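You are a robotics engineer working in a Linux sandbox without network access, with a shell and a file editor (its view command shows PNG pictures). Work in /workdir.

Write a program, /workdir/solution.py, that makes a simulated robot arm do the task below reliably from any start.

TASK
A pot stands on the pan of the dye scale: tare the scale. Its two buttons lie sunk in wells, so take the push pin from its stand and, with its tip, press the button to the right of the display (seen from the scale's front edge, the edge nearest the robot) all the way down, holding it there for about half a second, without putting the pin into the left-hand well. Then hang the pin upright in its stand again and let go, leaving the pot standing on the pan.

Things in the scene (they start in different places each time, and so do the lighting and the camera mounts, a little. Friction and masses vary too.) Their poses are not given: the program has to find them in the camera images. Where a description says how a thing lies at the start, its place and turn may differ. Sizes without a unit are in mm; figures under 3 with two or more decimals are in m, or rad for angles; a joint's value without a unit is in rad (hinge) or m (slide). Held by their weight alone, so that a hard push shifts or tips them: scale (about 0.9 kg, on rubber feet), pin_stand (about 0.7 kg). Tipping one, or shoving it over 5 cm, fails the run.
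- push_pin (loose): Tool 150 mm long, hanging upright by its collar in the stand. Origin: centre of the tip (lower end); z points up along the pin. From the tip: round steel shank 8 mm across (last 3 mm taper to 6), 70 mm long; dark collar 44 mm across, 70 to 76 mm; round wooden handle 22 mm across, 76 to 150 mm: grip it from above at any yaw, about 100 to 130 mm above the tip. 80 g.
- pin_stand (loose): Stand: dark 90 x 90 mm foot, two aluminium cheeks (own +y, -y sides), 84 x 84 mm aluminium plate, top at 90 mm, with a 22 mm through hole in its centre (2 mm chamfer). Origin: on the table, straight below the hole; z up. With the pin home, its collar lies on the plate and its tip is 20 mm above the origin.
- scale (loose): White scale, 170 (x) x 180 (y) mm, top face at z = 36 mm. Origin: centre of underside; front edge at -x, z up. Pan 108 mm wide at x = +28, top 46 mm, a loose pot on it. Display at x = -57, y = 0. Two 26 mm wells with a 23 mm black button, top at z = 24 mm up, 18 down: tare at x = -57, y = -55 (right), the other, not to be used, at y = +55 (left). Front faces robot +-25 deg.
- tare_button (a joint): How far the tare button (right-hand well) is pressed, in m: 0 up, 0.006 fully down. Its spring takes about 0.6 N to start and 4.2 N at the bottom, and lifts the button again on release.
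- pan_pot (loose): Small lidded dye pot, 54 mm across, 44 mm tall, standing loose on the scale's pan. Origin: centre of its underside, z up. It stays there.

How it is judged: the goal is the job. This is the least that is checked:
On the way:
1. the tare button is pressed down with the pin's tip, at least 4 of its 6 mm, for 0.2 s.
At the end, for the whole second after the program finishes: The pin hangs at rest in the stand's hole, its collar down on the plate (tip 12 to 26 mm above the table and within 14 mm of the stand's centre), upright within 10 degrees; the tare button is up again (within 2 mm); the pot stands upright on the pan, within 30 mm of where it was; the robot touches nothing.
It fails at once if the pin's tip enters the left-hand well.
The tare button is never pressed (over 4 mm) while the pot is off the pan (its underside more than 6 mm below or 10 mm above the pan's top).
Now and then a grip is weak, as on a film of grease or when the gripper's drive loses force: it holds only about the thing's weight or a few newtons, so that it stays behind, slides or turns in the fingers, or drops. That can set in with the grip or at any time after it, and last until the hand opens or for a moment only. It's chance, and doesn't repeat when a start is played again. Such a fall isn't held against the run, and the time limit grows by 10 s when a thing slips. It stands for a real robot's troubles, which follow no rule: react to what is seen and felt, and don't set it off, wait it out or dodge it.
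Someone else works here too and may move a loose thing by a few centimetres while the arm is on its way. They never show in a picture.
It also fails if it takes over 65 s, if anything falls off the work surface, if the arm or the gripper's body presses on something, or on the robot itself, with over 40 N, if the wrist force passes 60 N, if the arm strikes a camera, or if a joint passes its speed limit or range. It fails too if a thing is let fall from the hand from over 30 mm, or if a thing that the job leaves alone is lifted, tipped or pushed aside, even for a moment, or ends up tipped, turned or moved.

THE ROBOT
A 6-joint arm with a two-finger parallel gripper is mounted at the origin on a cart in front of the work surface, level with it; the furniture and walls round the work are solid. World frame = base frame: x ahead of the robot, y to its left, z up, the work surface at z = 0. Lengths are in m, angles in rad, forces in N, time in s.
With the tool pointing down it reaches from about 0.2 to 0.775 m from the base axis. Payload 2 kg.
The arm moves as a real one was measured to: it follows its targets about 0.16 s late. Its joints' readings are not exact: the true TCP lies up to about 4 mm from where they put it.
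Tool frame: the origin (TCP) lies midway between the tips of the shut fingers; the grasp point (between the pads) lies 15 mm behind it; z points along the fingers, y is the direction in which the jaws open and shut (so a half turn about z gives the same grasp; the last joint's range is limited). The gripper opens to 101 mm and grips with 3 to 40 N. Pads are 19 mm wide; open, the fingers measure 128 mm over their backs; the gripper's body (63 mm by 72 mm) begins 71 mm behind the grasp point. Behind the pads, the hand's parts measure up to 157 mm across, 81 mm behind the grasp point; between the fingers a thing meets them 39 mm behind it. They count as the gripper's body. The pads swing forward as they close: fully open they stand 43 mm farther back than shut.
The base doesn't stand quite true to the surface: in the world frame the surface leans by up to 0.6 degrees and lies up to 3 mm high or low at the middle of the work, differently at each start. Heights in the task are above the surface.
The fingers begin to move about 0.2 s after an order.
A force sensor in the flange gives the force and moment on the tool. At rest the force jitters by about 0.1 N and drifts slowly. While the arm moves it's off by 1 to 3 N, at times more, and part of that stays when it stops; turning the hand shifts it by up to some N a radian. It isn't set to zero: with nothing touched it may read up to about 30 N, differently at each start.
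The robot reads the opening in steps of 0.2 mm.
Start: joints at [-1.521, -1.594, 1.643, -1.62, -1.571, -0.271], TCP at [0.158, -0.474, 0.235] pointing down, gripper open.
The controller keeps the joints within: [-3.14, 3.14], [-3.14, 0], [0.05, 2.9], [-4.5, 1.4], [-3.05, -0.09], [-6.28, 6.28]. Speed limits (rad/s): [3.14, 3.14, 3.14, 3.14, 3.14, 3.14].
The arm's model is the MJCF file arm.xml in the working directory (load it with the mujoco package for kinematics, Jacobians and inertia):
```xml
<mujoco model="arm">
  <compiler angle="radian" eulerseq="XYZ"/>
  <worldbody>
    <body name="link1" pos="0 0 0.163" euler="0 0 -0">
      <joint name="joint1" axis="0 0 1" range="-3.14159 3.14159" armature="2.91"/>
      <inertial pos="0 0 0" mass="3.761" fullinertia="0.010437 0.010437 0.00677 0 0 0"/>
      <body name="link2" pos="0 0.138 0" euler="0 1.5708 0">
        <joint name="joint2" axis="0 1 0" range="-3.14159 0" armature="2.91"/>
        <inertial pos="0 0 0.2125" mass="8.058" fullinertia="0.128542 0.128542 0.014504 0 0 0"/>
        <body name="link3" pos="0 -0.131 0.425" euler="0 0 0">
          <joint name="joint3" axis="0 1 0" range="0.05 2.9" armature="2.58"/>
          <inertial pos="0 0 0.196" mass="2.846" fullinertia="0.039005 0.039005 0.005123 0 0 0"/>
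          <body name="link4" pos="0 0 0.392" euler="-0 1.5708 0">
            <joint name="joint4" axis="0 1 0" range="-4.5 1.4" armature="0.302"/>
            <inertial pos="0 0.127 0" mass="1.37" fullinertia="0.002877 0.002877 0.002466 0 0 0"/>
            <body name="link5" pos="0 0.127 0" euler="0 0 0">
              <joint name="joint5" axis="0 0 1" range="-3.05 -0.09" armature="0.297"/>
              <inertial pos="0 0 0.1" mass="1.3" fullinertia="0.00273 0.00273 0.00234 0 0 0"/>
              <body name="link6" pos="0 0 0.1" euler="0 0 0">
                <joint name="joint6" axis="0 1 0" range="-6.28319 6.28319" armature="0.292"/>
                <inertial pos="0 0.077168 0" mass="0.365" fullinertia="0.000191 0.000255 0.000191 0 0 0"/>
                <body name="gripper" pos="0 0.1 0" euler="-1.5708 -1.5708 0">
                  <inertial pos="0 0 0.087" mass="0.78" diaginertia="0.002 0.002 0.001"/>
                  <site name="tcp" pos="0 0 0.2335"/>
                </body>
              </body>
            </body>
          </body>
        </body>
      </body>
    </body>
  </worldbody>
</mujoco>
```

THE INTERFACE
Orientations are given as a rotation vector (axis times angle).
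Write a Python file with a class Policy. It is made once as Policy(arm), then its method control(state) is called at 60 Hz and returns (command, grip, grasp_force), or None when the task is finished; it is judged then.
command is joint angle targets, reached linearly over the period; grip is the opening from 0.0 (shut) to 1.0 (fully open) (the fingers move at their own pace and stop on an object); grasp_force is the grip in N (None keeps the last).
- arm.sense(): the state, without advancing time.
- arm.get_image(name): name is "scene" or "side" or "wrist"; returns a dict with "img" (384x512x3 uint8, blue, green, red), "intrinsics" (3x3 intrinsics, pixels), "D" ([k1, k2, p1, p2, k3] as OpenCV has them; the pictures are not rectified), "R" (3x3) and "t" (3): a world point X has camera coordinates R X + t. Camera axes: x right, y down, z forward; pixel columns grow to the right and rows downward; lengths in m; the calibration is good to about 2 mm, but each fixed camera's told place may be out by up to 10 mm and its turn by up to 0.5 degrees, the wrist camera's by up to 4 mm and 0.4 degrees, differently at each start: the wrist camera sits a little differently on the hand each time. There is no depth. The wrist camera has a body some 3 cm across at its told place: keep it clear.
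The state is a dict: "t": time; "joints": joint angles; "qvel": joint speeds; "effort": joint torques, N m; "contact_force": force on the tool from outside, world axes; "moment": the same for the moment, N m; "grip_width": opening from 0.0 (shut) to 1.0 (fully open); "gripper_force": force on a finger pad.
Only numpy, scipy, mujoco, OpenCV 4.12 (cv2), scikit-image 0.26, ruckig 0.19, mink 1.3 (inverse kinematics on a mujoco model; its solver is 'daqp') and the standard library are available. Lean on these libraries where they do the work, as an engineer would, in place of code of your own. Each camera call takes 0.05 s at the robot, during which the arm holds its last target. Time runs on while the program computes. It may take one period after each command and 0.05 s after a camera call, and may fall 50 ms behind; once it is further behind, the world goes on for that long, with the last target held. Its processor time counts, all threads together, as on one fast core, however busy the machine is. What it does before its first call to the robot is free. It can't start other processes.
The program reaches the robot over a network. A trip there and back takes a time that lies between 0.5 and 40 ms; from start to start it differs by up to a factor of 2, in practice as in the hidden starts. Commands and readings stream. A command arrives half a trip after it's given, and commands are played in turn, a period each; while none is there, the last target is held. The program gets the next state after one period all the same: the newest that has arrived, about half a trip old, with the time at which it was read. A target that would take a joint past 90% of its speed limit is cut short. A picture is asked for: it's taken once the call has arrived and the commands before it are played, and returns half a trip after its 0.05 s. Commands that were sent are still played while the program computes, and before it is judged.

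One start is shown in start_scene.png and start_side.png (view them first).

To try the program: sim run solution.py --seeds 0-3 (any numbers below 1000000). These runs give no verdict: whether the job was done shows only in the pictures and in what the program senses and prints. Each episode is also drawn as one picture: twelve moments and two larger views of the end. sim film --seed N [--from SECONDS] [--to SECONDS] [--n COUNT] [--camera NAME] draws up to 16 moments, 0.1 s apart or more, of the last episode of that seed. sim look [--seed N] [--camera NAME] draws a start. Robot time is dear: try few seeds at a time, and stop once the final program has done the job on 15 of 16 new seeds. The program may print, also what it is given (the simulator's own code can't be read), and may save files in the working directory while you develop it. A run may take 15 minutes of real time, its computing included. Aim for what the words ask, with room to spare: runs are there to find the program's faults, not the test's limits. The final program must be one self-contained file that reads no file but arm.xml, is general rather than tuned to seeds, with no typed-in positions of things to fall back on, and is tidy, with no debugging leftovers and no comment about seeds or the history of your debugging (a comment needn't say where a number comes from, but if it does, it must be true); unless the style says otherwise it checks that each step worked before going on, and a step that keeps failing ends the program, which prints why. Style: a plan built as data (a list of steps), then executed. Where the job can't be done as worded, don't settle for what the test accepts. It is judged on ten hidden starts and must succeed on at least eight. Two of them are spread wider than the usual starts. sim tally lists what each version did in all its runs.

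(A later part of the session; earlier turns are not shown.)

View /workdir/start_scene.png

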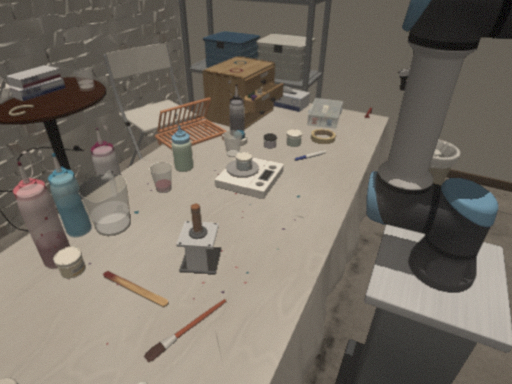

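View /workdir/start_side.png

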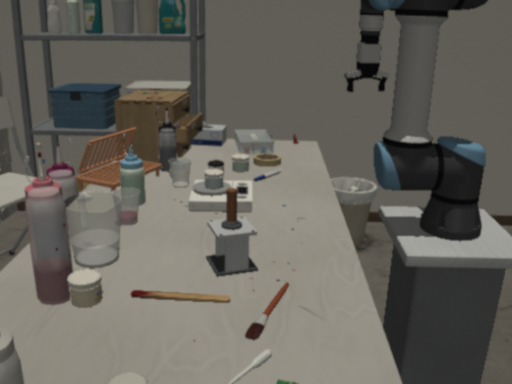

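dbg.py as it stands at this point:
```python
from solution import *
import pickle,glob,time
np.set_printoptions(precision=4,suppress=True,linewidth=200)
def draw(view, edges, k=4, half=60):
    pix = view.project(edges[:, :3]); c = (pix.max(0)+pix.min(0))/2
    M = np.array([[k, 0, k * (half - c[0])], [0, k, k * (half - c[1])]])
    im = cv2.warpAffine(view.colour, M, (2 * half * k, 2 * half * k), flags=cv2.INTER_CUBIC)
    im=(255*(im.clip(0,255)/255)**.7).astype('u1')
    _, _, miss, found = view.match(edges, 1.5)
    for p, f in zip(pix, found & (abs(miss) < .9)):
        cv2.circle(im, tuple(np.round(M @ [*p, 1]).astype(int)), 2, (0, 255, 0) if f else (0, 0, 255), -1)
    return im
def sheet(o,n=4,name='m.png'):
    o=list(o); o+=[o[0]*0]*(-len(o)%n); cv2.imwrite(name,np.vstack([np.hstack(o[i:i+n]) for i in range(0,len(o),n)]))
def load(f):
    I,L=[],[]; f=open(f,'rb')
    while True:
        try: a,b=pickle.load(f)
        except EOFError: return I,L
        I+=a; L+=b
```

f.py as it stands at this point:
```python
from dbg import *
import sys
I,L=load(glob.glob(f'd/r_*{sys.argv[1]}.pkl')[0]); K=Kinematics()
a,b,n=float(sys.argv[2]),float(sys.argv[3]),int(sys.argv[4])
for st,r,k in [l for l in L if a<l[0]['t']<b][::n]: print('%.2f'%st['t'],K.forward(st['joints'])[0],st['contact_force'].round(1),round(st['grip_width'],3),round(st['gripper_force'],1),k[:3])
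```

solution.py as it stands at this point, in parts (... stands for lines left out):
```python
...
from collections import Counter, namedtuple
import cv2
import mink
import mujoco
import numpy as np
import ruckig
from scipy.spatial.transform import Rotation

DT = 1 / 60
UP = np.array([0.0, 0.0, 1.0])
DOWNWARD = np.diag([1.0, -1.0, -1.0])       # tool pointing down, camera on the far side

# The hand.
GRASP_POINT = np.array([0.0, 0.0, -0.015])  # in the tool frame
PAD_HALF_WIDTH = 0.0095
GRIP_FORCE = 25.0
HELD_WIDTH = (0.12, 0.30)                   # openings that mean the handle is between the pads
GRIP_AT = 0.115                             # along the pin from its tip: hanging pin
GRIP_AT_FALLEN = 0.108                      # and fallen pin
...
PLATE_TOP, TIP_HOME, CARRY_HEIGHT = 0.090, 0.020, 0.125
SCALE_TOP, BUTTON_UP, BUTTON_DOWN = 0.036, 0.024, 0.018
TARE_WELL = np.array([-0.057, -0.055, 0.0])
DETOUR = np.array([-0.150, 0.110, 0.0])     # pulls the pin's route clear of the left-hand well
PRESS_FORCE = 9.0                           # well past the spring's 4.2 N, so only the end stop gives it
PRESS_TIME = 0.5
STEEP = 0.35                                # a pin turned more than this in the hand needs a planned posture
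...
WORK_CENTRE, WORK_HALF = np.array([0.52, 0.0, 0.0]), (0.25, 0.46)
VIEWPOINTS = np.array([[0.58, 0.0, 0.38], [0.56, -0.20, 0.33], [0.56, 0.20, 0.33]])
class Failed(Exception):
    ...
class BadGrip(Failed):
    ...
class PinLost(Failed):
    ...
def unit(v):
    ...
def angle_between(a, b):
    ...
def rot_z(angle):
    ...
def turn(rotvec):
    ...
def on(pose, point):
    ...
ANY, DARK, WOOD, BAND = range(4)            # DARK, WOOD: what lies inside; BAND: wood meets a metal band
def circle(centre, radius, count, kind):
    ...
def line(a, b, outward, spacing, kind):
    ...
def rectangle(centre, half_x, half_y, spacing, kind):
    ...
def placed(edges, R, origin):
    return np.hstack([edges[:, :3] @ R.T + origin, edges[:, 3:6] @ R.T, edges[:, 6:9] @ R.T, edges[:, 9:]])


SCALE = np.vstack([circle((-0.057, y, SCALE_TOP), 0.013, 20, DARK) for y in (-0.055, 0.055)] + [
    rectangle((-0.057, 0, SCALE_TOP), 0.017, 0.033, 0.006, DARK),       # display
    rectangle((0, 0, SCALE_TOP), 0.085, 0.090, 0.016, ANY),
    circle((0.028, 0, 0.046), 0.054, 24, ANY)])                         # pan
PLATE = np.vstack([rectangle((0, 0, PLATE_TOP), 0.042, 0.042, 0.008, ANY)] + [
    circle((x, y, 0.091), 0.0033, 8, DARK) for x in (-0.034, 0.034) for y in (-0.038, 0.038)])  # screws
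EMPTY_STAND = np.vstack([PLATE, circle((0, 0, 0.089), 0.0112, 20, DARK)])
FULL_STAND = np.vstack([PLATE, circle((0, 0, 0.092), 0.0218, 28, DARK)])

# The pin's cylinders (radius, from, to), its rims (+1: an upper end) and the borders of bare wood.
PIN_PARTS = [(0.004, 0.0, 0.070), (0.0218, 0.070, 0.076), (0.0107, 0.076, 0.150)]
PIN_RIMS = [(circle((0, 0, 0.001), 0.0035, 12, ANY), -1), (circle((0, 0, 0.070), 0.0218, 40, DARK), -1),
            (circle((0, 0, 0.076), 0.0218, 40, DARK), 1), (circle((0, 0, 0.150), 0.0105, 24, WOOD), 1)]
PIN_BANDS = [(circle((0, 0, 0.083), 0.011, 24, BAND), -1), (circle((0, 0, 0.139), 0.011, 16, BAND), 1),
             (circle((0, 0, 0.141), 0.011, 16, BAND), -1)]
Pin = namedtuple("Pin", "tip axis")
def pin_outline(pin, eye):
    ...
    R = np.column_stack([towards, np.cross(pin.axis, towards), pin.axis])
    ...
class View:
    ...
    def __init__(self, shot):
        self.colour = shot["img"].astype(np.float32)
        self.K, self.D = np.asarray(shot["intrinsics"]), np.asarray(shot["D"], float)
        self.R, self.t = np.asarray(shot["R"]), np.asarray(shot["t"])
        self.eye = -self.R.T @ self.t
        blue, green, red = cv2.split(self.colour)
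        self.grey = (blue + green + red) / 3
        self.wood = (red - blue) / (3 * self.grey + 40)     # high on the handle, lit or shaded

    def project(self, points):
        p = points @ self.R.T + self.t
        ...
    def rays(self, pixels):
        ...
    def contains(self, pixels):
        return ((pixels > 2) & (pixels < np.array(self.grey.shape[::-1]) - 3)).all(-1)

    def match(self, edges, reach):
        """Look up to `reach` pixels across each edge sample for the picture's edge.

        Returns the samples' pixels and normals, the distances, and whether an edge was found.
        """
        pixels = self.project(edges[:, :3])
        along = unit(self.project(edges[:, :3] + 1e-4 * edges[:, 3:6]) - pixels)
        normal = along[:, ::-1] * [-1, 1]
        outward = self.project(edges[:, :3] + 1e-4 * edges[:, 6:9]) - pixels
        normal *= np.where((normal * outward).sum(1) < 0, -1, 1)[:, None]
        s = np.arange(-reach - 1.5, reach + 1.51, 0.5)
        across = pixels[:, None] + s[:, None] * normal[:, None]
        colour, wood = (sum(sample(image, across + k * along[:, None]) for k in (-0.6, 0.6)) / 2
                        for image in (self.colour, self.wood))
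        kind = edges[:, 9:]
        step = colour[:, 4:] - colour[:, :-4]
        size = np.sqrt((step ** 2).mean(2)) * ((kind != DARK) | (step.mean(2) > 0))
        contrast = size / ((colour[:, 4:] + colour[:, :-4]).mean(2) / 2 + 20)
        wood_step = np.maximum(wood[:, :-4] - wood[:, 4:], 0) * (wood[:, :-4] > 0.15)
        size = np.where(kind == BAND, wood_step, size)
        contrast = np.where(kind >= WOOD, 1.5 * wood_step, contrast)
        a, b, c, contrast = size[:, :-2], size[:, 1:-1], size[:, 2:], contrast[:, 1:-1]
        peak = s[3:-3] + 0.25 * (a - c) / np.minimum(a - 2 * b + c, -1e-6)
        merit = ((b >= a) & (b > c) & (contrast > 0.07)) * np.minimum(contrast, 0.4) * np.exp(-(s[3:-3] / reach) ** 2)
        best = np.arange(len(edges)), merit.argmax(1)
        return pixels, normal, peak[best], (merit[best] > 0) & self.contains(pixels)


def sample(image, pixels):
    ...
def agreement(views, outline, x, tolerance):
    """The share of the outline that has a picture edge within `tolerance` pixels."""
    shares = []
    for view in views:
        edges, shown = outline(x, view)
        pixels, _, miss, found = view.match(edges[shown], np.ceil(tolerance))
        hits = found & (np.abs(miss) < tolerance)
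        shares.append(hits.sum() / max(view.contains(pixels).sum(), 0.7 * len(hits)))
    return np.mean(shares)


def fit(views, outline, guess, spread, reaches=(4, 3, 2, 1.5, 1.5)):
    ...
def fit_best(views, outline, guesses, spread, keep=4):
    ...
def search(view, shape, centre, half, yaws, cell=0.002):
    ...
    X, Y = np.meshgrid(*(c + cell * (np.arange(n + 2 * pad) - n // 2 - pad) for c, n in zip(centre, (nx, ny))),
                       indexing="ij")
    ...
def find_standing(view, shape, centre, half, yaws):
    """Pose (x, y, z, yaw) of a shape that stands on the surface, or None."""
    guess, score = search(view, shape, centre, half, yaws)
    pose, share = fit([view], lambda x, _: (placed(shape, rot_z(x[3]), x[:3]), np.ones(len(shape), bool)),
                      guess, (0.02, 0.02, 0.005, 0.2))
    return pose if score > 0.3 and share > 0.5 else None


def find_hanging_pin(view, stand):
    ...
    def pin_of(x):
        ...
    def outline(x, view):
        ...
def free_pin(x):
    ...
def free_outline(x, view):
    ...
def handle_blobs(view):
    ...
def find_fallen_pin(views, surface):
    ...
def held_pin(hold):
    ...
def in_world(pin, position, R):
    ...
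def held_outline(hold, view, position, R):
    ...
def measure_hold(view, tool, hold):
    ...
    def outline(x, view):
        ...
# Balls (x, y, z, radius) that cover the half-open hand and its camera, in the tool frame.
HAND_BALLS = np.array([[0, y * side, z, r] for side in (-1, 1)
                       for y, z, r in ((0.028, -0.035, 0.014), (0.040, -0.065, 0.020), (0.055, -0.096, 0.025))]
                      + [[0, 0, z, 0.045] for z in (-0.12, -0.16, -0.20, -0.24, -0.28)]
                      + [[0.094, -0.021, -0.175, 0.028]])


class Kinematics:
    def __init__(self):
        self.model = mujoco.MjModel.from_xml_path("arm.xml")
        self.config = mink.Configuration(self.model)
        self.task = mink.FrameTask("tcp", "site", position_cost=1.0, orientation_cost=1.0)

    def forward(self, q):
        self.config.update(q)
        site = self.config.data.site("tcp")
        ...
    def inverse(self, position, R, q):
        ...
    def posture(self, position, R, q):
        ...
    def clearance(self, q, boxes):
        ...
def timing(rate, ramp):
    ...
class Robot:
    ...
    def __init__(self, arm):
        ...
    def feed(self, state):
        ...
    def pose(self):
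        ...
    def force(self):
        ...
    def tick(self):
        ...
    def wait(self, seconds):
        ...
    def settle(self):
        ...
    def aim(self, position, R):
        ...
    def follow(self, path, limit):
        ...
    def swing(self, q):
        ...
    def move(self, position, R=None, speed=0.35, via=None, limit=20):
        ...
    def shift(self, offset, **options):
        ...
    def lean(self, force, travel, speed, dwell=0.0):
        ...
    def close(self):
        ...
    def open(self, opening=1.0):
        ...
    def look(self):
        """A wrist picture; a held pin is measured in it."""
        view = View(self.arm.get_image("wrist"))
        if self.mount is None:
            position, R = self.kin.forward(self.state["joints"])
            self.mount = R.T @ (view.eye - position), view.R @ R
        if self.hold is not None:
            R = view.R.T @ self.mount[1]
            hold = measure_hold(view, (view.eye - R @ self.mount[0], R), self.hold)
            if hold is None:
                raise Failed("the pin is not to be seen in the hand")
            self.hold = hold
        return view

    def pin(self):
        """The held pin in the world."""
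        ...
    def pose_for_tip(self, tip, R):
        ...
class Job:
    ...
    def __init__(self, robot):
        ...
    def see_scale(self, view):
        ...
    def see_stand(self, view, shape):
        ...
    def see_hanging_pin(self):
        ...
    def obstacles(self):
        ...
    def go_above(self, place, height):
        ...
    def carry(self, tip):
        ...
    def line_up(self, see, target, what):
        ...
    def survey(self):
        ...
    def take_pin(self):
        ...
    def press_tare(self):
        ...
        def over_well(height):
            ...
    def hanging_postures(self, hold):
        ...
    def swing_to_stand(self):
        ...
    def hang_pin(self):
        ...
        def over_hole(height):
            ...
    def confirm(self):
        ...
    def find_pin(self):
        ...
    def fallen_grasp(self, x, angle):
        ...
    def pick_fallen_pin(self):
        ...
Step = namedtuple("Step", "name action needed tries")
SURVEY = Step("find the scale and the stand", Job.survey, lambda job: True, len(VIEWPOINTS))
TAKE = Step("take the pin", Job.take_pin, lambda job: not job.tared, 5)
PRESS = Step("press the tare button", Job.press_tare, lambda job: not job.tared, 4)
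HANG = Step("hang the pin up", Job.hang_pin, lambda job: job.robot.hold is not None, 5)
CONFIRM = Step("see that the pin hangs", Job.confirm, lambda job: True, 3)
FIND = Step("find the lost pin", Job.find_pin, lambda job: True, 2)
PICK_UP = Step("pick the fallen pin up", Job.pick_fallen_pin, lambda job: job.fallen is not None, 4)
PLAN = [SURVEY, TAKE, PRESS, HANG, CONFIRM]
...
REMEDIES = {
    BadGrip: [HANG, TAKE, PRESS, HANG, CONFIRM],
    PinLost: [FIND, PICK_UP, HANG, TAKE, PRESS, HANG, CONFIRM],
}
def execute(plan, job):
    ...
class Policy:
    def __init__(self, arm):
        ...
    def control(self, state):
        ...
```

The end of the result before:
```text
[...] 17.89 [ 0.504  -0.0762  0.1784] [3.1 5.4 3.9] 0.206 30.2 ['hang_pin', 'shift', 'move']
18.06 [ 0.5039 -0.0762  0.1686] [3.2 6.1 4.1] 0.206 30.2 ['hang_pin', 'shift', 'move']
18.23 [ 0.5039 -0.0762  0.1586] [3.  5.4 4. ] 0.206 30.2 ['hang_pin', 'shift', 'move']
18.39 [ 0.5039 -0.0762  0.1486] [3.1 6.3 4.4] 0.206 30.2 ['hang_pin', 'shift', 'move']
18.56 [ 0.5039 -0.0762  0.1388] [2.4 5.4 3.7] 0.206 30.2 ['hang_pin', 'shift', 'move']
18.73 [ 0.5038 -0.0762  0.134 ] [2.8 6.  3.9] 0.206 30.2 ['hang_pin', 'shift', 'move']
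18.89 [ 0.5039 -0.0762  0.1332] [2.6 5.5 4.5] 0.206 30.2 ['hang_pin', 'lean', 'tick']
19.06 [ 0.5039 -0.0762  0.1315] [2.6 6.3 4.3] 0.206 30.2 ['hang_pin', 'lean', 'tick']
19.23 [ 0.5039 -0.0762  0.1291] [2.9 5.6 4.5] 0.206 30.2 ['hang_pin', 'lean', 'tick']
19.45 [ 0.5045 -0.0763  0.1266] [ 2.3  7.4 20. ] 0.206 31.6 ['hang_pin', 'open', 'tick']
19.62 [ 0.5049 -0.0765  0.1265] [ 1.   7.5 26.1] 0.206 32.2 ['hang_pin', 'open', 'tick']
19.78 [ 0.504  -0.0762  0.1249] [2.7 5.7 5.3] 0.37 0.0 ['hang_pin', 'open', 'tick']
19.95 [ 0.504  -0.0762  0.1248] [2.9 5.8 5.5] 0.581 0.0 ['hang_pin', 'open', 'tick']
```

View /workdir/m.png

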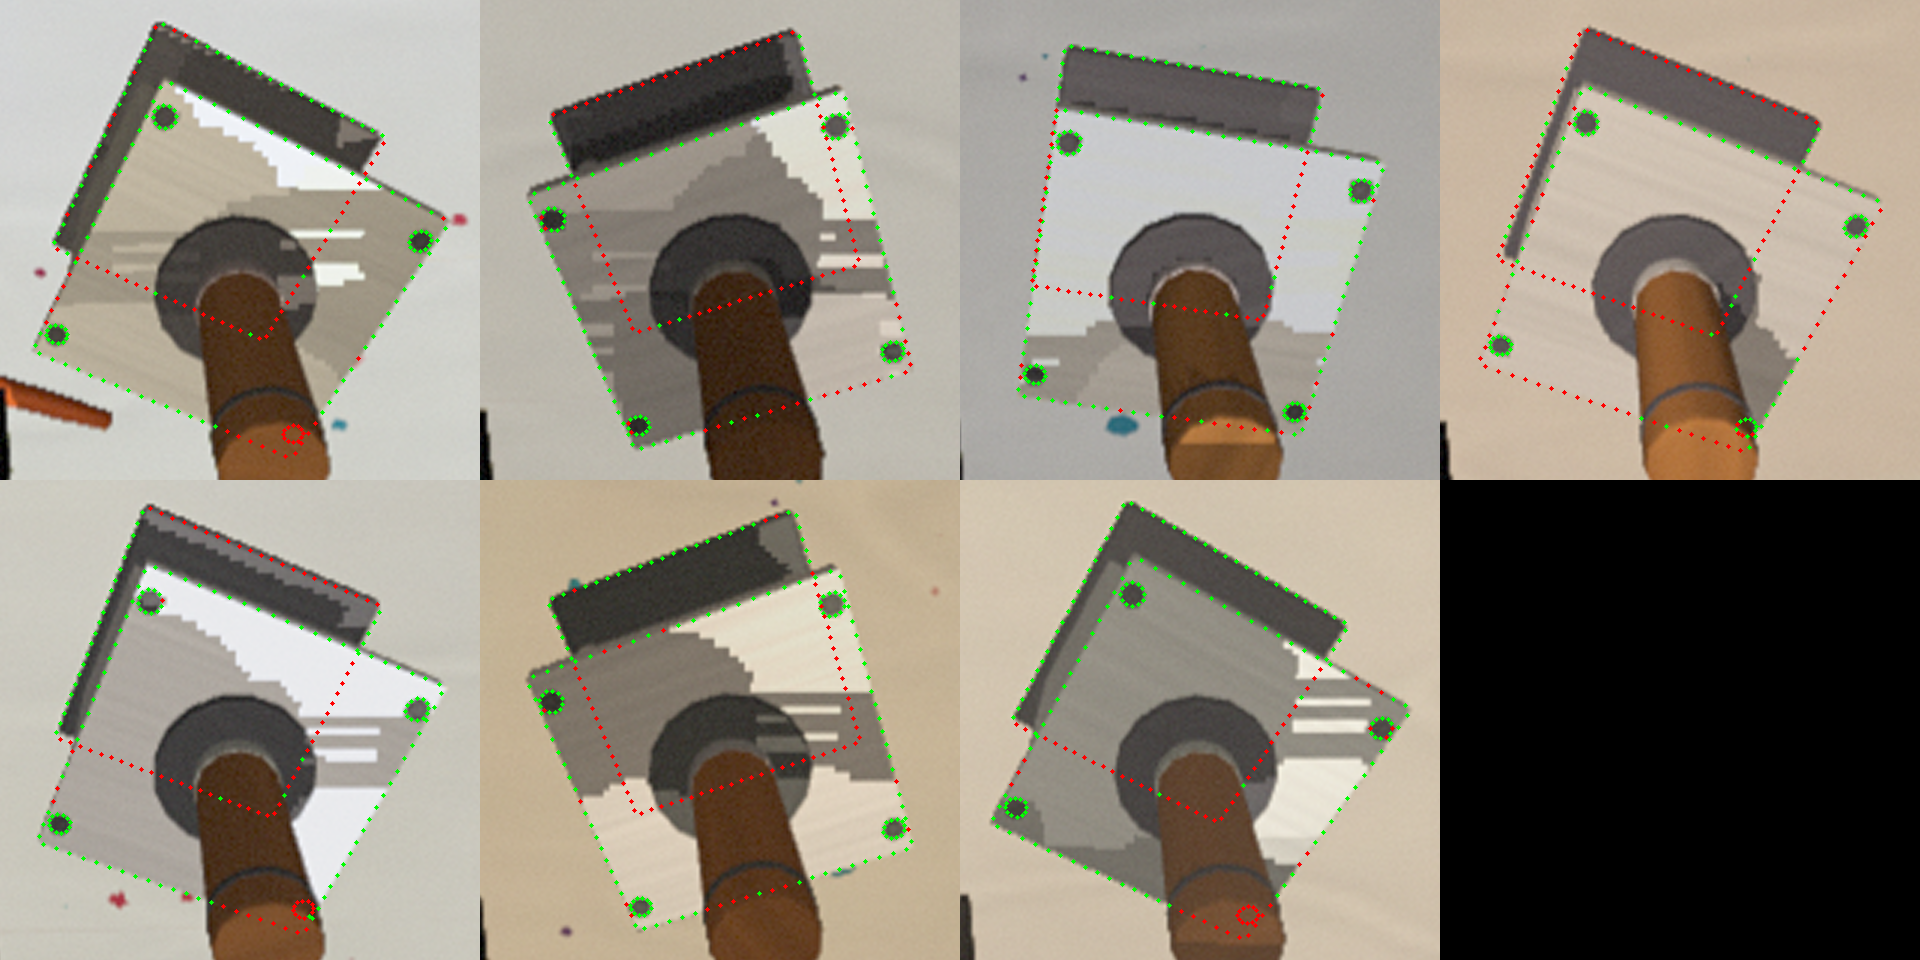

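```bash
cd /workdir; python - <<'E'
s=open('solution.py').read()
s=s.replace("circle((x, y, 0.091), 0.0033, 8, DARK)","circle((x, y, 0.0905), 0.003, 10, DARK)")
s=s.replace("""        contrast = size / ((colour[:, 4:] + colour[:, :-4]).mean(2) / 2 + 20)
""","""        contrast = (size - 3.5) / ((colour[:, 4:] + colour[:, :-4]).mean(2) / 2 + 20)
""").replace("1.5 * wood_step, contrast)","1.5 * wood_step - 0.045, contrast)").replace("(contrast > 0.07)","(contrast > 0.025)")
s=s.replace("""     # high on the handle, lit or shaded
""","""     # high on the handle, lit or shaded
        self.clear = np.zeros(self.grey.shape, np.uint8)
        self.clear[3:-3, 3:-3] = 1
""")
s=s.replace("""        return ((pixels > 2) & (pixels < np.array(self.grey.shape[::-1]) - 3)).all(-1)
""","""        x, y = (np.rint(pixels[..., k]).clip(0, n - 1).astype(int) for k, n in enumerate(self.clear.shape[::-1]))
        return self.clear[y, x] > 0

    def block(self, points):
        \"\"\"Ignore the part of the picture that the convex body with these corners covers.\"\"\"
        cv2.fillConvexPoly(self.clear, cv2.convexHull(np.rint(self.project(points)).astype(np.int32)), 0)
""")
s=s.replace("""            self.hold = hold
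        return view""","""            self.hold = hold
            edges = pin_outline(in_world(held_pin(hold), position, R), view.eye)[0]
            view.block(edges[edges[:, 9] != ANY, :3])
            view.block(position + FINGER_CORNERS @ R.T)
        return view""")
s=s.replace("""            hold = measure_hold(view, (view.eye - R @ self.mount[0], R), self.hold)""","""            position = view.eye - R @ self.mount[0]
            hold = measure_hold(view, (position, R), self.hold)""")
s=s.replace("""

class Kinematics:""","""
FINGER_CORNERS = np.array([[0.011, y * side, z] for side in (-1, 1) for y, z in ((0.025, 0.0), (0.050, -0.090))])


class Kinematics:""")
s=s.replace('''    guess, score = search(view, shape, centre, half, yaws)
    pose, share = fit([view], lambda x, _: (placed(shape, rot_z(x[3]), x[:3]), np.ones(len(shape), bool)),
                      guess, (0.02, 0.02, 0.005, 0.2))
    return pose if score > 0.3 and share > 0.5 else None
''','''    def outline(shown):
        return lambda x, _: (placed(shape, rot_z(x[3]), x[:3]), shown)

    guess, score = search(view, shape, centre, half, yaws)
    pose, share = fit([view], outline(np.ones(len(shape), bool)), guess, (0.02, 0.02, 0.004, 0.2))
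    dark_share = agreement([view], outline(shape[:, 9] == DARK), pose, 0.9)   # these never fade into the surface
    DBG.append((score,share,dark_share))
    return pose if score > 0.2 and share + dark_share > 1.0 else None
''')
s=s.replace("0.7 * len(hits)","0.6 * len(hits)")
s=s.replace("DT = 1 / 60\n","DBG=[]\nDT = 1 / 60\n")
open('solution.py','w').write(s)
E
cat > t6.py <<'E'
from dbg import *
import solution
class A:
    def get_image(s,n): return s.im
o=[]
for f in sorted(glob.glob('d/r_*')):
    I,L=load(f); a=A(); r=Robot(a); print(f)
    for i,im in enumerate(I[:15]):
        a.im=im; r.state=min(L,key=lambda l:abs(l[0]['t']-im['time']))[0]; r.hold=im['hold0']; v=r.look()
        sh=agreement([View(im)],lambda x,v:held_outline(x,v,*im['tcp']),r.hold,.9) if r.hold is not None else 0
        st=I[1]['stand']; sc=I[1]['scale']; Y=np.radians(np.arange(0,180,6))
        S=FULL_STAND if im['hold'] is None else EMPTY_STAND
        p=find_standing(v,S,st[:3],(.08,.08),Y); d=DBG[-1]
        q=find_standing(v,SCALE,sc[:3],(.08,.08),sc[3]+np.radians(np.arange(-28,29,4))); d2=DBG[-1]
        find_standing(v,S,sc[:3],(.08,.1),Y); d3=DBG[-1]
        find_standing(v,SCALE,st[:3],(.08,.08),sc[3]+np.radians(np.arange(-28,29,4))); d4=DBG[-1]
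        print(i,im['who'][:8],round(sh,2),p,np.round(d,2),q,np.round(d2,2),'false',np.round(d3,2),np.round(d4,2))
        if '478641' in f and 9<=i<13 and p is not None:
            v.colour[v.clear==0]*=.5; o.append(draw(v,placed(S,rot_z(p[3]),p[:3])))
sheet(o)
E
python t6.py; python f.py 478641 5.5 10 8
```

View /workdir/m.png

```text
d/r_1799213749530478641.pkl
0 survey 0 [ 0.5253 -0.1337  0.0003  2.7746] [0.38 0.9  0.93] [ 0.5317  0.0929 -0.0038 -0.3744] [0.67 0.87 0.91] false [0.19 0.31 0.34] [0.1  0.14 0.04]
1 see_hang 0 [ 0.5253 -0.1317  0.0011  2.7736] [0.44 0.88 0.93] [ 0.5313  0.094  -0.0039 -0.3792] [0.71 0.9  0.99] false [0.19 0.2  0.22] [0.12 0.13 0.03]
2 see_hang 0 [ 0.5251 -0.1308  0.0006  2.7732] [0.35 0.72 0.74] [ 0.5314  0.0946 -0.0031 -0.3776] [0.59 0.8  0.85] false [0.21 0.17 0.18] [0.13 0.14 0.08]
3 take_pin 0.72 [ 0.5252 -0.1312  0.0006  2.7716] [0.3  0.85 0.9 ] [ 0.5313  0.0945 -0.0037 -0.3776] [0.74 0.89 0.96] false [0.23 0.28 0.2 ] [0.12 0.09 0.  ]
4 take_pin 0.89 [ 0.5253 -0.1316 -0.0002  2.7771] [0.36 0.83 0.88] [ 0.5313  0.0938 -0.0039 -0.3793] [0.71 0.92 1.  ] false [0.23 0.32 0.48] [0.15 0.19 0.3 ]
5 line_up 0.88 [ 0.5262 -0.1316  0.0015  2.7749] [0.38 0.92 0.88] [ 0.5325  0.094  -0.0019 -0.3753] [0.64 0.92 0.88] false [0.25 0.29 0.4 ] [0.13 0.21 0.27]
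6 line_up 0.89 [ 0.5259 -0.1325 -0.0001  2.7725] [0.21 0.6  0.56] [ 0.5324  0.0944 -0.0013 -0.3779] [0.62 0.93 0.94] false [0.2  0.26 0.38] [0.1  0.16 0.24]
7 press_ta 0.85 None [0.21 0.18 0.26] [ 0.5321  0.0948 -0.0015 -0.3765] [0.57 0.92 0.91] false [0.22 0.14 0.15] [0.11 0.22 0.24]
8 hang_pin 0.87 [ 0.526  -0.1314  0.0019  2.7757] [0.38 0.92 0.92] [ 0.5323  0.0941 -0.0023 -0.3761] [0.67 0.94 0.92] false [0.21 0.24 0.35] [0.12 0.2  0.31]
9 line_up 0.85 [ 0.5252 -0.1318  0.0004  2.772 ] [0.39 0.88 0.89] [ 0.5312  0.094  -0.0042 -0.3766] [0.71 0.92 0.99] false [0.24 0.34 0.47] [0.16 0.2  0.32]
10 line_up 0.85 [ 0.5253 -0.1314  0.0002  2.7736] [0.31 0.88 0.92] [ 0.5313  0.094  -0.0037 -0.3792] [0.72 0.92 1.  ] false [0.23 0.32 0.32] [0.12 0.23 0.43]
11 line_up 0.9 [ 0.5251 -0.1319 -0.0005  2.774 ] [0.41 0.87 0.92] [ 0.5312  0.0937 -0.0039 -0.378 ] [0.71 0.89 0.96] false [0.22 0.41 0.27] [0.15 0.2  0.32]
12 line_up 0.86 [ 0.5253 -0.1313 -0.0006  2.7788] [0.32 0.84 0.86] [ 0.5312  0.0941 -0.0038 -0.3793] [0.72 0.91 1.  ] false [0.22 0.29 0.3 ] [0.11 0.18 0.27]
13 line_up 0.86 [ 0.5251 -0.1318 -0.0001  2.7725] [0.4  0.84 0.87] [ 0.5312  0.0939 -0.0042 -0.3776] [0.71 0.89 0.97] false [0.22 0.31 0.38] [0.15 0.19 0.32]
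14 line_up 0.87 [ 0.5253 -0.1315 -0.      2.7752] [0.33 0.86 0.88] [ 0.5312  0.0942 -0.004  -0.3781] [0.72 0.92 1.  ] false [0.23 0.37 0.5 ] [0.11 0.23 0.45]
d/r_1799213749618482352.pkl
0 survey 0 [0.6162 0.1755 0.0065 2.7571] [0.56 0.98 0.97] [ 0.6078 -0.1424  0.0055 -0.2563] [0.66 0.94 1.  ] false [0.19 0.32 0.38] [0.11 0.17 0.23]
1 see_hang 0 [0.6163 0.1755 0.0074 2.7541] [0.54 0.95 0.96] [ 0.6084 -0.1416  0.0077 -0.2603] [0.43 0.89 1.  ] false [0.14 0.31 0.29] [0.09 0.08 0.  ]
2 see_hang 0 [0.6161 0.1753 0.0074 2.7551] [0.49 0.76 0.71] None [0.13 0.23 0.25] false [0.09 0.11 0.07] [0.13 0.08 0.08]
3 take_pin 0.88 [0.6162 0.1754 0.0074 2.7536] [0.39 1.   1.  ] [ 0.6073 -0.1429  0.006  -0.2606] [0.28 0.58 0.77] false [0.13 0.25 0.32] [0.09 0.18 0.  ]
4 take_pin 0.92 [0.6164 0.1755 0.0075 2.7533] [0.44 0.95 0.92] [ 0.6078 -0.1426  0.0062 -0.2563] [0.51 0.94 1.  ] false [0.18 0.31 0.28] [0.14 0.17 0.24]
5 line_up 0.89 None [0.14 0.22 0.14] [ 0.6077 -0.1419  0.0067 -0.2529] [0.59 0.93 1.  ] false [0.22 0.29 0.38] [0.09 0.19 0.34]
6 line_up 0.88 None [0.1  0.15 0.03] [ 0.6075 -0.1414  0.0064 -0.2522] [0.58 0.88 0.97] false [0.21 0.25 0.35] [0.04 0.09 0.16]
7 press_ta 0.87 None [0.01 0.   0.  ] [ 0.6074 -0.1415  0.0065 -0.2539] [0.52 0.85 0.94] false [0.22 0.17 0.23] [0.01 0.01 0.02]
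8 hang_pin 0.9 None [0.15 0.2  0.08] [ 0.6072 -0.1417  0.0055 -0.2553] [0.63 0.92 0.97] false [0.22 0.21 0.28] [0.11 0.25 0.43]
9 line_up 0.89 [0.6164 0.1755 0.0074 2.7543] [0.53 0.94 0.92] [ 0.6085 -0.1413  0.008  -0.2601] [0.48 0.97 1.  ] false [0.18 0.26 0.22] [0.13 0.18 0.31]
10 line_up 0.92 [0.6164 0.1755 0.0072 2.7541] [0.43 0.96 0.94] [ 0.6082 -0.142   0.0073 -0.2598] [0.42 0.87 1.  ] false [0.19 0.34 0.34] [0.1  0.2  0.34]
11 hang_pin 0.89 [0.6163 0.1754 0.0073 2.7535] [0.42 1.   1.  ] [ 0.6079 -0.1422  0.0069 -0.2609] [0.34 0.68 0.9 ] false [0.14 0.25 0.28] [0.09 0.14 0.23]
12 hang_pin 0.84 [0.6161 0.1752 0.0073 2.7549] [0.33 0.87 0.83] None [0.13 0.23 0.25] false [0.1  0.08 0.08] [0.1  0.18 0.  ]
13 see_hang 0 [0.6164 0.1754 0.0073 2.7564] [0.53 0.78 0.68] [ 0.6082 -0.142   0.0073 -0.2588] [0.43 0.92 1.  ] false [0.15 0.35 0.33] [0.1  0.13 0.05]
d/r_1799213749664995821.pkl
0 survey 0 [ 0.5057 -0.0729  0.0057  0.3528] [0.57 0.91 0.93] [ 0.5538  0.1829  0.003  -0.2793] [0.7  0.96 1.  ] false [0.2  0.27 0.28] [0.12 0.13 0.18]
1 see_hang 0 [ 0.5043 -0.0738  0.0036  0.3489] [0.56 0.85 0.9 ] [ 0.5532  0.183   0.0032 -0.2752] [0.67 0.95 1.  ] false [0.2  0.32 0.41] [0.12 0.13 0.18]
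2 see_hang 0 [ 0.504  -0.0738  0.0033  0.3486] [0.55 0.86 0.84] [ 0.5532  0.1826  0.0039 -0.2739] [0.41 0.89 0.92] false [0.16 0.25 0.29] [0.11 0.1  0.09]
3 take_pin 0.82 [ 0.5041 -0.0738  0.0033  0.3494] [0.43 0.94 1.  ] [ 0.553   0.1829  0.0035 -0.2746] [0.56 0.93 0.89] false [0.23 0.27 0.37] [0.09 0.12 0.02]
4 take_pin 0.86 [ 0.5041 -0.0738  0.003   0.3509] [0.54 0.89 0.91] [ 0.5531  0.1833  0.0026 -0.2754] [0.71 0.91 1.  ] false [0.25 0.3  0.4 ] [0.12 0.15 0.26]
5 line_up 0.88 [ 0.5052 -0.0737  0.0025  0.3456] [0.58 0.98 0.98] [ 0.5549  0.1831  0.0045 -0.2753] [0.64 0.84 0.96] false [0.23 0.26 0.33] [0.11 0.26 0.31]
6 line_up 0.86 [ 0.5052 -0.0733  0.0036  0.3458] [0.26 0.68 0.64] [ 0.5545  0.1828  0.0043 -0.2775] [0.6  0.8  0.91] false [0.21 0.15 0.18] [0.07 0.14 0.15]
7 press_ta 0.88 None [0.18 0.53 0.56] [ 0.5542  0.1829  0.0041 -0.2781] [0.58 0.8  0.9 ] false [0.21 0.13 0.2 ] [0.08 0.11 0.1 ]
8 hang_pin 0.82 [ 0.5051 -0.0738  0.0025  0.3475] [0.6  0.97 0.97] [ 0.5547  0.183   0.0044 -0.2755] [0.64 0.79 0.95] false [0.21 0.19 0.18] [0.13 0.2  0.32]
9 line_up 0.82 [ 0.5044 -0.0736  0.0035  0.3464] [0.6  0.97 0.95] [ 0.553   0.1836  0.0019 -0.2769] [0.69 0.91 1.  ] false [0.25 0.3  0.37] [0.15 0.17 0.31]
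10 line_up 0.82 [ 0.5042 -0.0738  0.0032  0.3491] [0.49 0.96 0.98] [ 0.553   0.1832  0.0025 -0.2757] [0.66 0.92 0.95] false [0.25 0.29 0.37] [0.12 0.2  0.34]
11 hang_pin 0.86 [ 0.5041 -0.0739  0.003   0.3497] [0.48 0.91 0.98] [ 0.5531  0.183   0.0031 -0.2768] [0.64 0.93 0.94] false [0.25 0.44 0.61] [0.1  0.15 0.2 ]
12 hang_pin 0.83 [ 0.5039 -0.0738  0.0032  0.3493] [0.28 0.72 0.56] [ 0.553   0.1826  0.0037 -0.2756] [0.41 0.86 0.83] false [0.23 0.17 0.23] [0.12 0.1  0.18]
13 see_hang 0 [ 0.5042 -0.0737  0.0035  0.3483] [0.59 0.93 0.94] [ 0.5531  0.1831  0.003  -0.2754] [0.65 0.93 0.99] false [0.2  0.31 0.37] [0.12 0.1  0.09]
d/r_1799213749684522510.pkl
0 survey 0 [0.708  0.0724 0.0054 2.6473] [0.56 0.96 0.94] [ 0.6237 -0.2213  0.0034 -0.1866] [0.66 0.95 1.  ] false [0.2  0.33 0.35] [0.09 0.19 0.24]
1 see_hang 0 [0.7078 0.0733 0.0068 2.6496] [0.57 0.92 0.88] [ 0.6232 -0.2196  0.0055 -0.1875] [0.53 0.92 0.95] false [0.24 0.38 0.44] [0.12 0.15 0.22]
2 see_hang 0 [0.707  0.0738 0.006  2.6478] [0.53 0.71 0.69] [ 0.6224 -0.2185  0.0056 -0.191 ] [0.24 0.53 0.72] false [0.17 0.2  0.2 ] [0.12 0.13 0.03]
3 take_pin 0.89 [0.7071 0.0737 0.0058 2.6453] [0.37 0.95 0.78] [ 0.623  -0.2189  0.0061 -0.1878] [0.49 0.97 0.97] false [0.18 0.22 0.15] [0.08 0.14 0.  ]
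4 hang_pin 0.65 [0.7071 0.0736 0.0058 2.6472] [0.37 0.97 0.83] [ 0.623  -0.2189  0.006  -0.1875] [0.5  0.97 0.97] false [0.19 0.21 0.1 ] [0.09 0.11 0.  ]
5 see_hang 0 [0.7077 0.073  0.0058 2.6461] [0.57 0.8  0.68] [ 0.6232 -0.2207  0.0044 -0.1854] [0.6  0.96 1.  ] false [0.21 0.32 0.41] [0.09 0.11 0.12]
6 see_hang 0 [0.7078 0.0733 0.0065 2.6489] [0.54 0.73 0.59] [ 0.6232 -0.2196  0.0056 -0.1868] [0.55 0.92 0.93] false [0.24 0.38 0.39] [0.12 0.18 0.23]
7 see_hang 0 [0.7071 0.0737 0.0061 2.6476] [0.49 0.59 0.49] [ 0.6223 -0.219   0.0053 -0.1925] [0.23 0.5  0.7 ] false [0.16 0.16 0.14] [0.13 0.1  0.14]
8 take_pin 0.86 [0.7072 0.0735 0.0059 2.6459] [0.43 0.97 0.95] [ 0.6231 -0.219   0.0062 -0.1882] [0.49 0.98 0.97] false [0.18 0.2  0.1 ] [0.1  0.16 0.24]
9 take_pin 0.9 [0.7077 0.0732 0.0059 2.646 ] [0.49 0.9  0.84] [ 0.6232 -0.2199  0.0054 -0.1867] [0.61 0.98 1.  ] false [0.25 0.37 0.48] [0.15 0.15 0.27]
10 line_up 0.9 None [0.12 0.18 0.  ] [ 0.6225 -0.2196  0.0049 -0.1889] [0.58 0.88 0.99] false [0.22 0.26 0.38] [0.07 0.15 0.29]
11 line_up 0.89 None [0.1  0.13 0.11] [ 0.6223 -0.2191  0.0051 -0.1906] [0.56 0.82 0.94] false [0.21 0.21 0.18] [0.04 0.06 0.09]
12 press_ta 0.84 None [0.01 0.   0.  ] [ 0.6216 -0.2188  0.0043 -0.1933] [0.53 0.81 0.91] false [0.2  0.21 0.16] [0.02 0.04 0.05]
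13 hang_pin 0.89 None [0.14 0.25 0.17] [ 0.6225 -0.2194  0.0052 -0.1892] [0.61 0.82 0.97] false [0.21 0.33 0.46] [0.08 0.18 0.31]
14 line_up 0.86 [0.7078 0.0734 0.0063 2.6466] [0.52 0.93 0.88] [ 0.6228 -0.2203  0.0046 -0.1864] [0.6  0.96 1.  ] false [0.23 0.42 0.52] [0.14 0.13 0.24]
5.52 [ 0.5246 -0.1313  0.1214] [-1.3  3.8 -2.4] 0.688 0.0 ['take_pin', 'close', 'tick']
5.65 [ 0.5246 -0.1313  0.1214] [-1.4  3.6 -3. ] 0.47 0.0 ['take_pin', 'close', 'tick']
5.78 [ 0.5246 -0.1313  0.1214] [-1.2  3.9 -3.2] 0.279 0.0 ['take_pin', 'close', 'tick']
5.92 [ 0.5248 -0.1314  0.1217] [-1.3  3.5 -0.2] 0.208 22.1 ['take_pin', 'close', 'tick']
6.05 [ 0.5248 -0.1314  0.1217] [-1.3  3.9 -0.2] 0.208 22.1 ['take_pin', 'shift', 'move']
6.18 [ 0.5245 -0.1312  0.1231] [-1.5  3.6 -4.6] 0.208 21.9 ['take_pin', 'shift', 'move']
6.32 [ 0.5245 -0.1312  0.134 ] [-1.6  3.5 -5. ] 0.208 21.9 ['take_pin', 'shift', 'move']
6.45 [ 0.5248 -0.1313  0.1519] [-2.1  3.5 -3.4] 0.208 21.9 ['take_pin', 'shift', 'move']
6.58 [ 0.5249 -0.1314  0.1632] [-1.8  3.8 -3.3] 0.208 22.0 ['take_pin', 'shift', 'move']
6.72 [ 0.5247 -0.1313  0.1661] [-1.4  3.5 -4.3] 0.208 21.9 ['take_pin', 'shift', 'move']
6.92 [ 0.5246 -0.1313  0.1666] [-1.3  4.  -4.3] 0.21 18.8 ['take_pin', 'shift', 'move']
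7.05 [ 0.5245 -0.1312  0.1678] [-1.8  4.2 -4.6] 0.21 16.8 ['take_pin', 'shift', 'move']
7.18 [ 0.5244 -0.1312  0.1778] [-2.6  3.5 -4.7] 0.21 16.7 ['take_pin', 'shift', 'move']
7.32 [ 0.5247 -0.1313  0.1991] [-2.1  3.1 -4. ] 0.21 16.7 ['take_pin', 'shift', 'move']
7.45 [ 0.5249 -0.1314  0.2193] [-1.8  4.  -3. ] 0.21 16.7 ['take_pin', 'shift', 'move']
7.58 [ 0.5248 -0.1314  0.228 ] [-1.9  3.7 -3.7] 0.21 16.7 ['take_pin', 'shift', 'move']
7.72 [ 0.5247 -0.1313  0.2298] [-1.2  3.9 -3.7] 0.21 16.7 ['take_pin', 'shift', 'move']
7.92 [ 0.5246 -0.1312  0.2302] [-1.4  3.4 -4.2] 0.21 16.7 ['press_tare', 'carry', 'move']
8.05 [ 0.5229 -0.1279  0.23  ] [-1.3  2.  -3.8] 0.21 16.7 ['press_tare', 'carry', 'move']
8.18 [ 0.514  -0.1091  0.2296] [-0.5  2.  -3.8] 0.21 16.7 ['press_tare', 'carry', 'move']
8.32 [ 0.4956 -0.0695  0.229 ] [-1.   2.1 -3.3] 0.21 16.7 ['press_tare', 'carry', 'move']
8.45 [ 0.4718 -0.0188  0.2281] [-2.   3.8 -4. ] 0.21 16.8 ['press_tare', 'carry', 'move']
8.58 [0.4497 0.0267 0.2271] [-2.1  4.8 -4.1] 0.21 16.8 ['press_tare', 'carry', 'move']
8.72 [0.436  0.0537 0.2264] [-2.4  5.2 -4. ] 0.21 16.8 ['press_tare', 'carry', 'move']
8.85 [0.4314 0.0624 0.2261] [-1.8  3.6 -3.5] 0.21 16.7 ['press_tare', 'carry', 'move']
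8.98 [0.4304 0.0641 0.2259] [-1.2  3.6 -3.8] 0.21 16.7 ['press_tare', 'line_up', 'move']
9.18 [0.4302 0.0645 0.2259] [-1.4  3.1 -3.8] 0.21 16.7 ['press_tare', 'line_up', 'move']
9.32 [0.4317 0.0646 0.2258] [-1.9  3.4 -3.6] 0.21 16.7 ['press_tare', 'line_up', 'move']
9.45 [0.4376 0.0648 0.2243] [-1.8  4.  -3.1] 0.21 16.7 ['press_tare', 'line_up', 'move']
9.58 [0.4466 0.0651 0.2173] [-1.4  3.2 -3.1] 0.21 16.7 ['press_tare', 'line_up', 'move']
9.72 [0.4543 0.0654 0.203 ] [-1.2  3.8 -3.1] 0.21 16.7 ['press_tare', 'line_up', 'move']
9.85 [0.459  0.0656 0.1822] [-1.6  3.3 -2.7] 0.21 16.7 ['press_tare', 'line_up', 'move']
9.98 [0.4606 0.0658 0.1632] [-1.2  3.9 -4.1] 0.21 16.7 ['press_tare', 'line_up', 'move']
```

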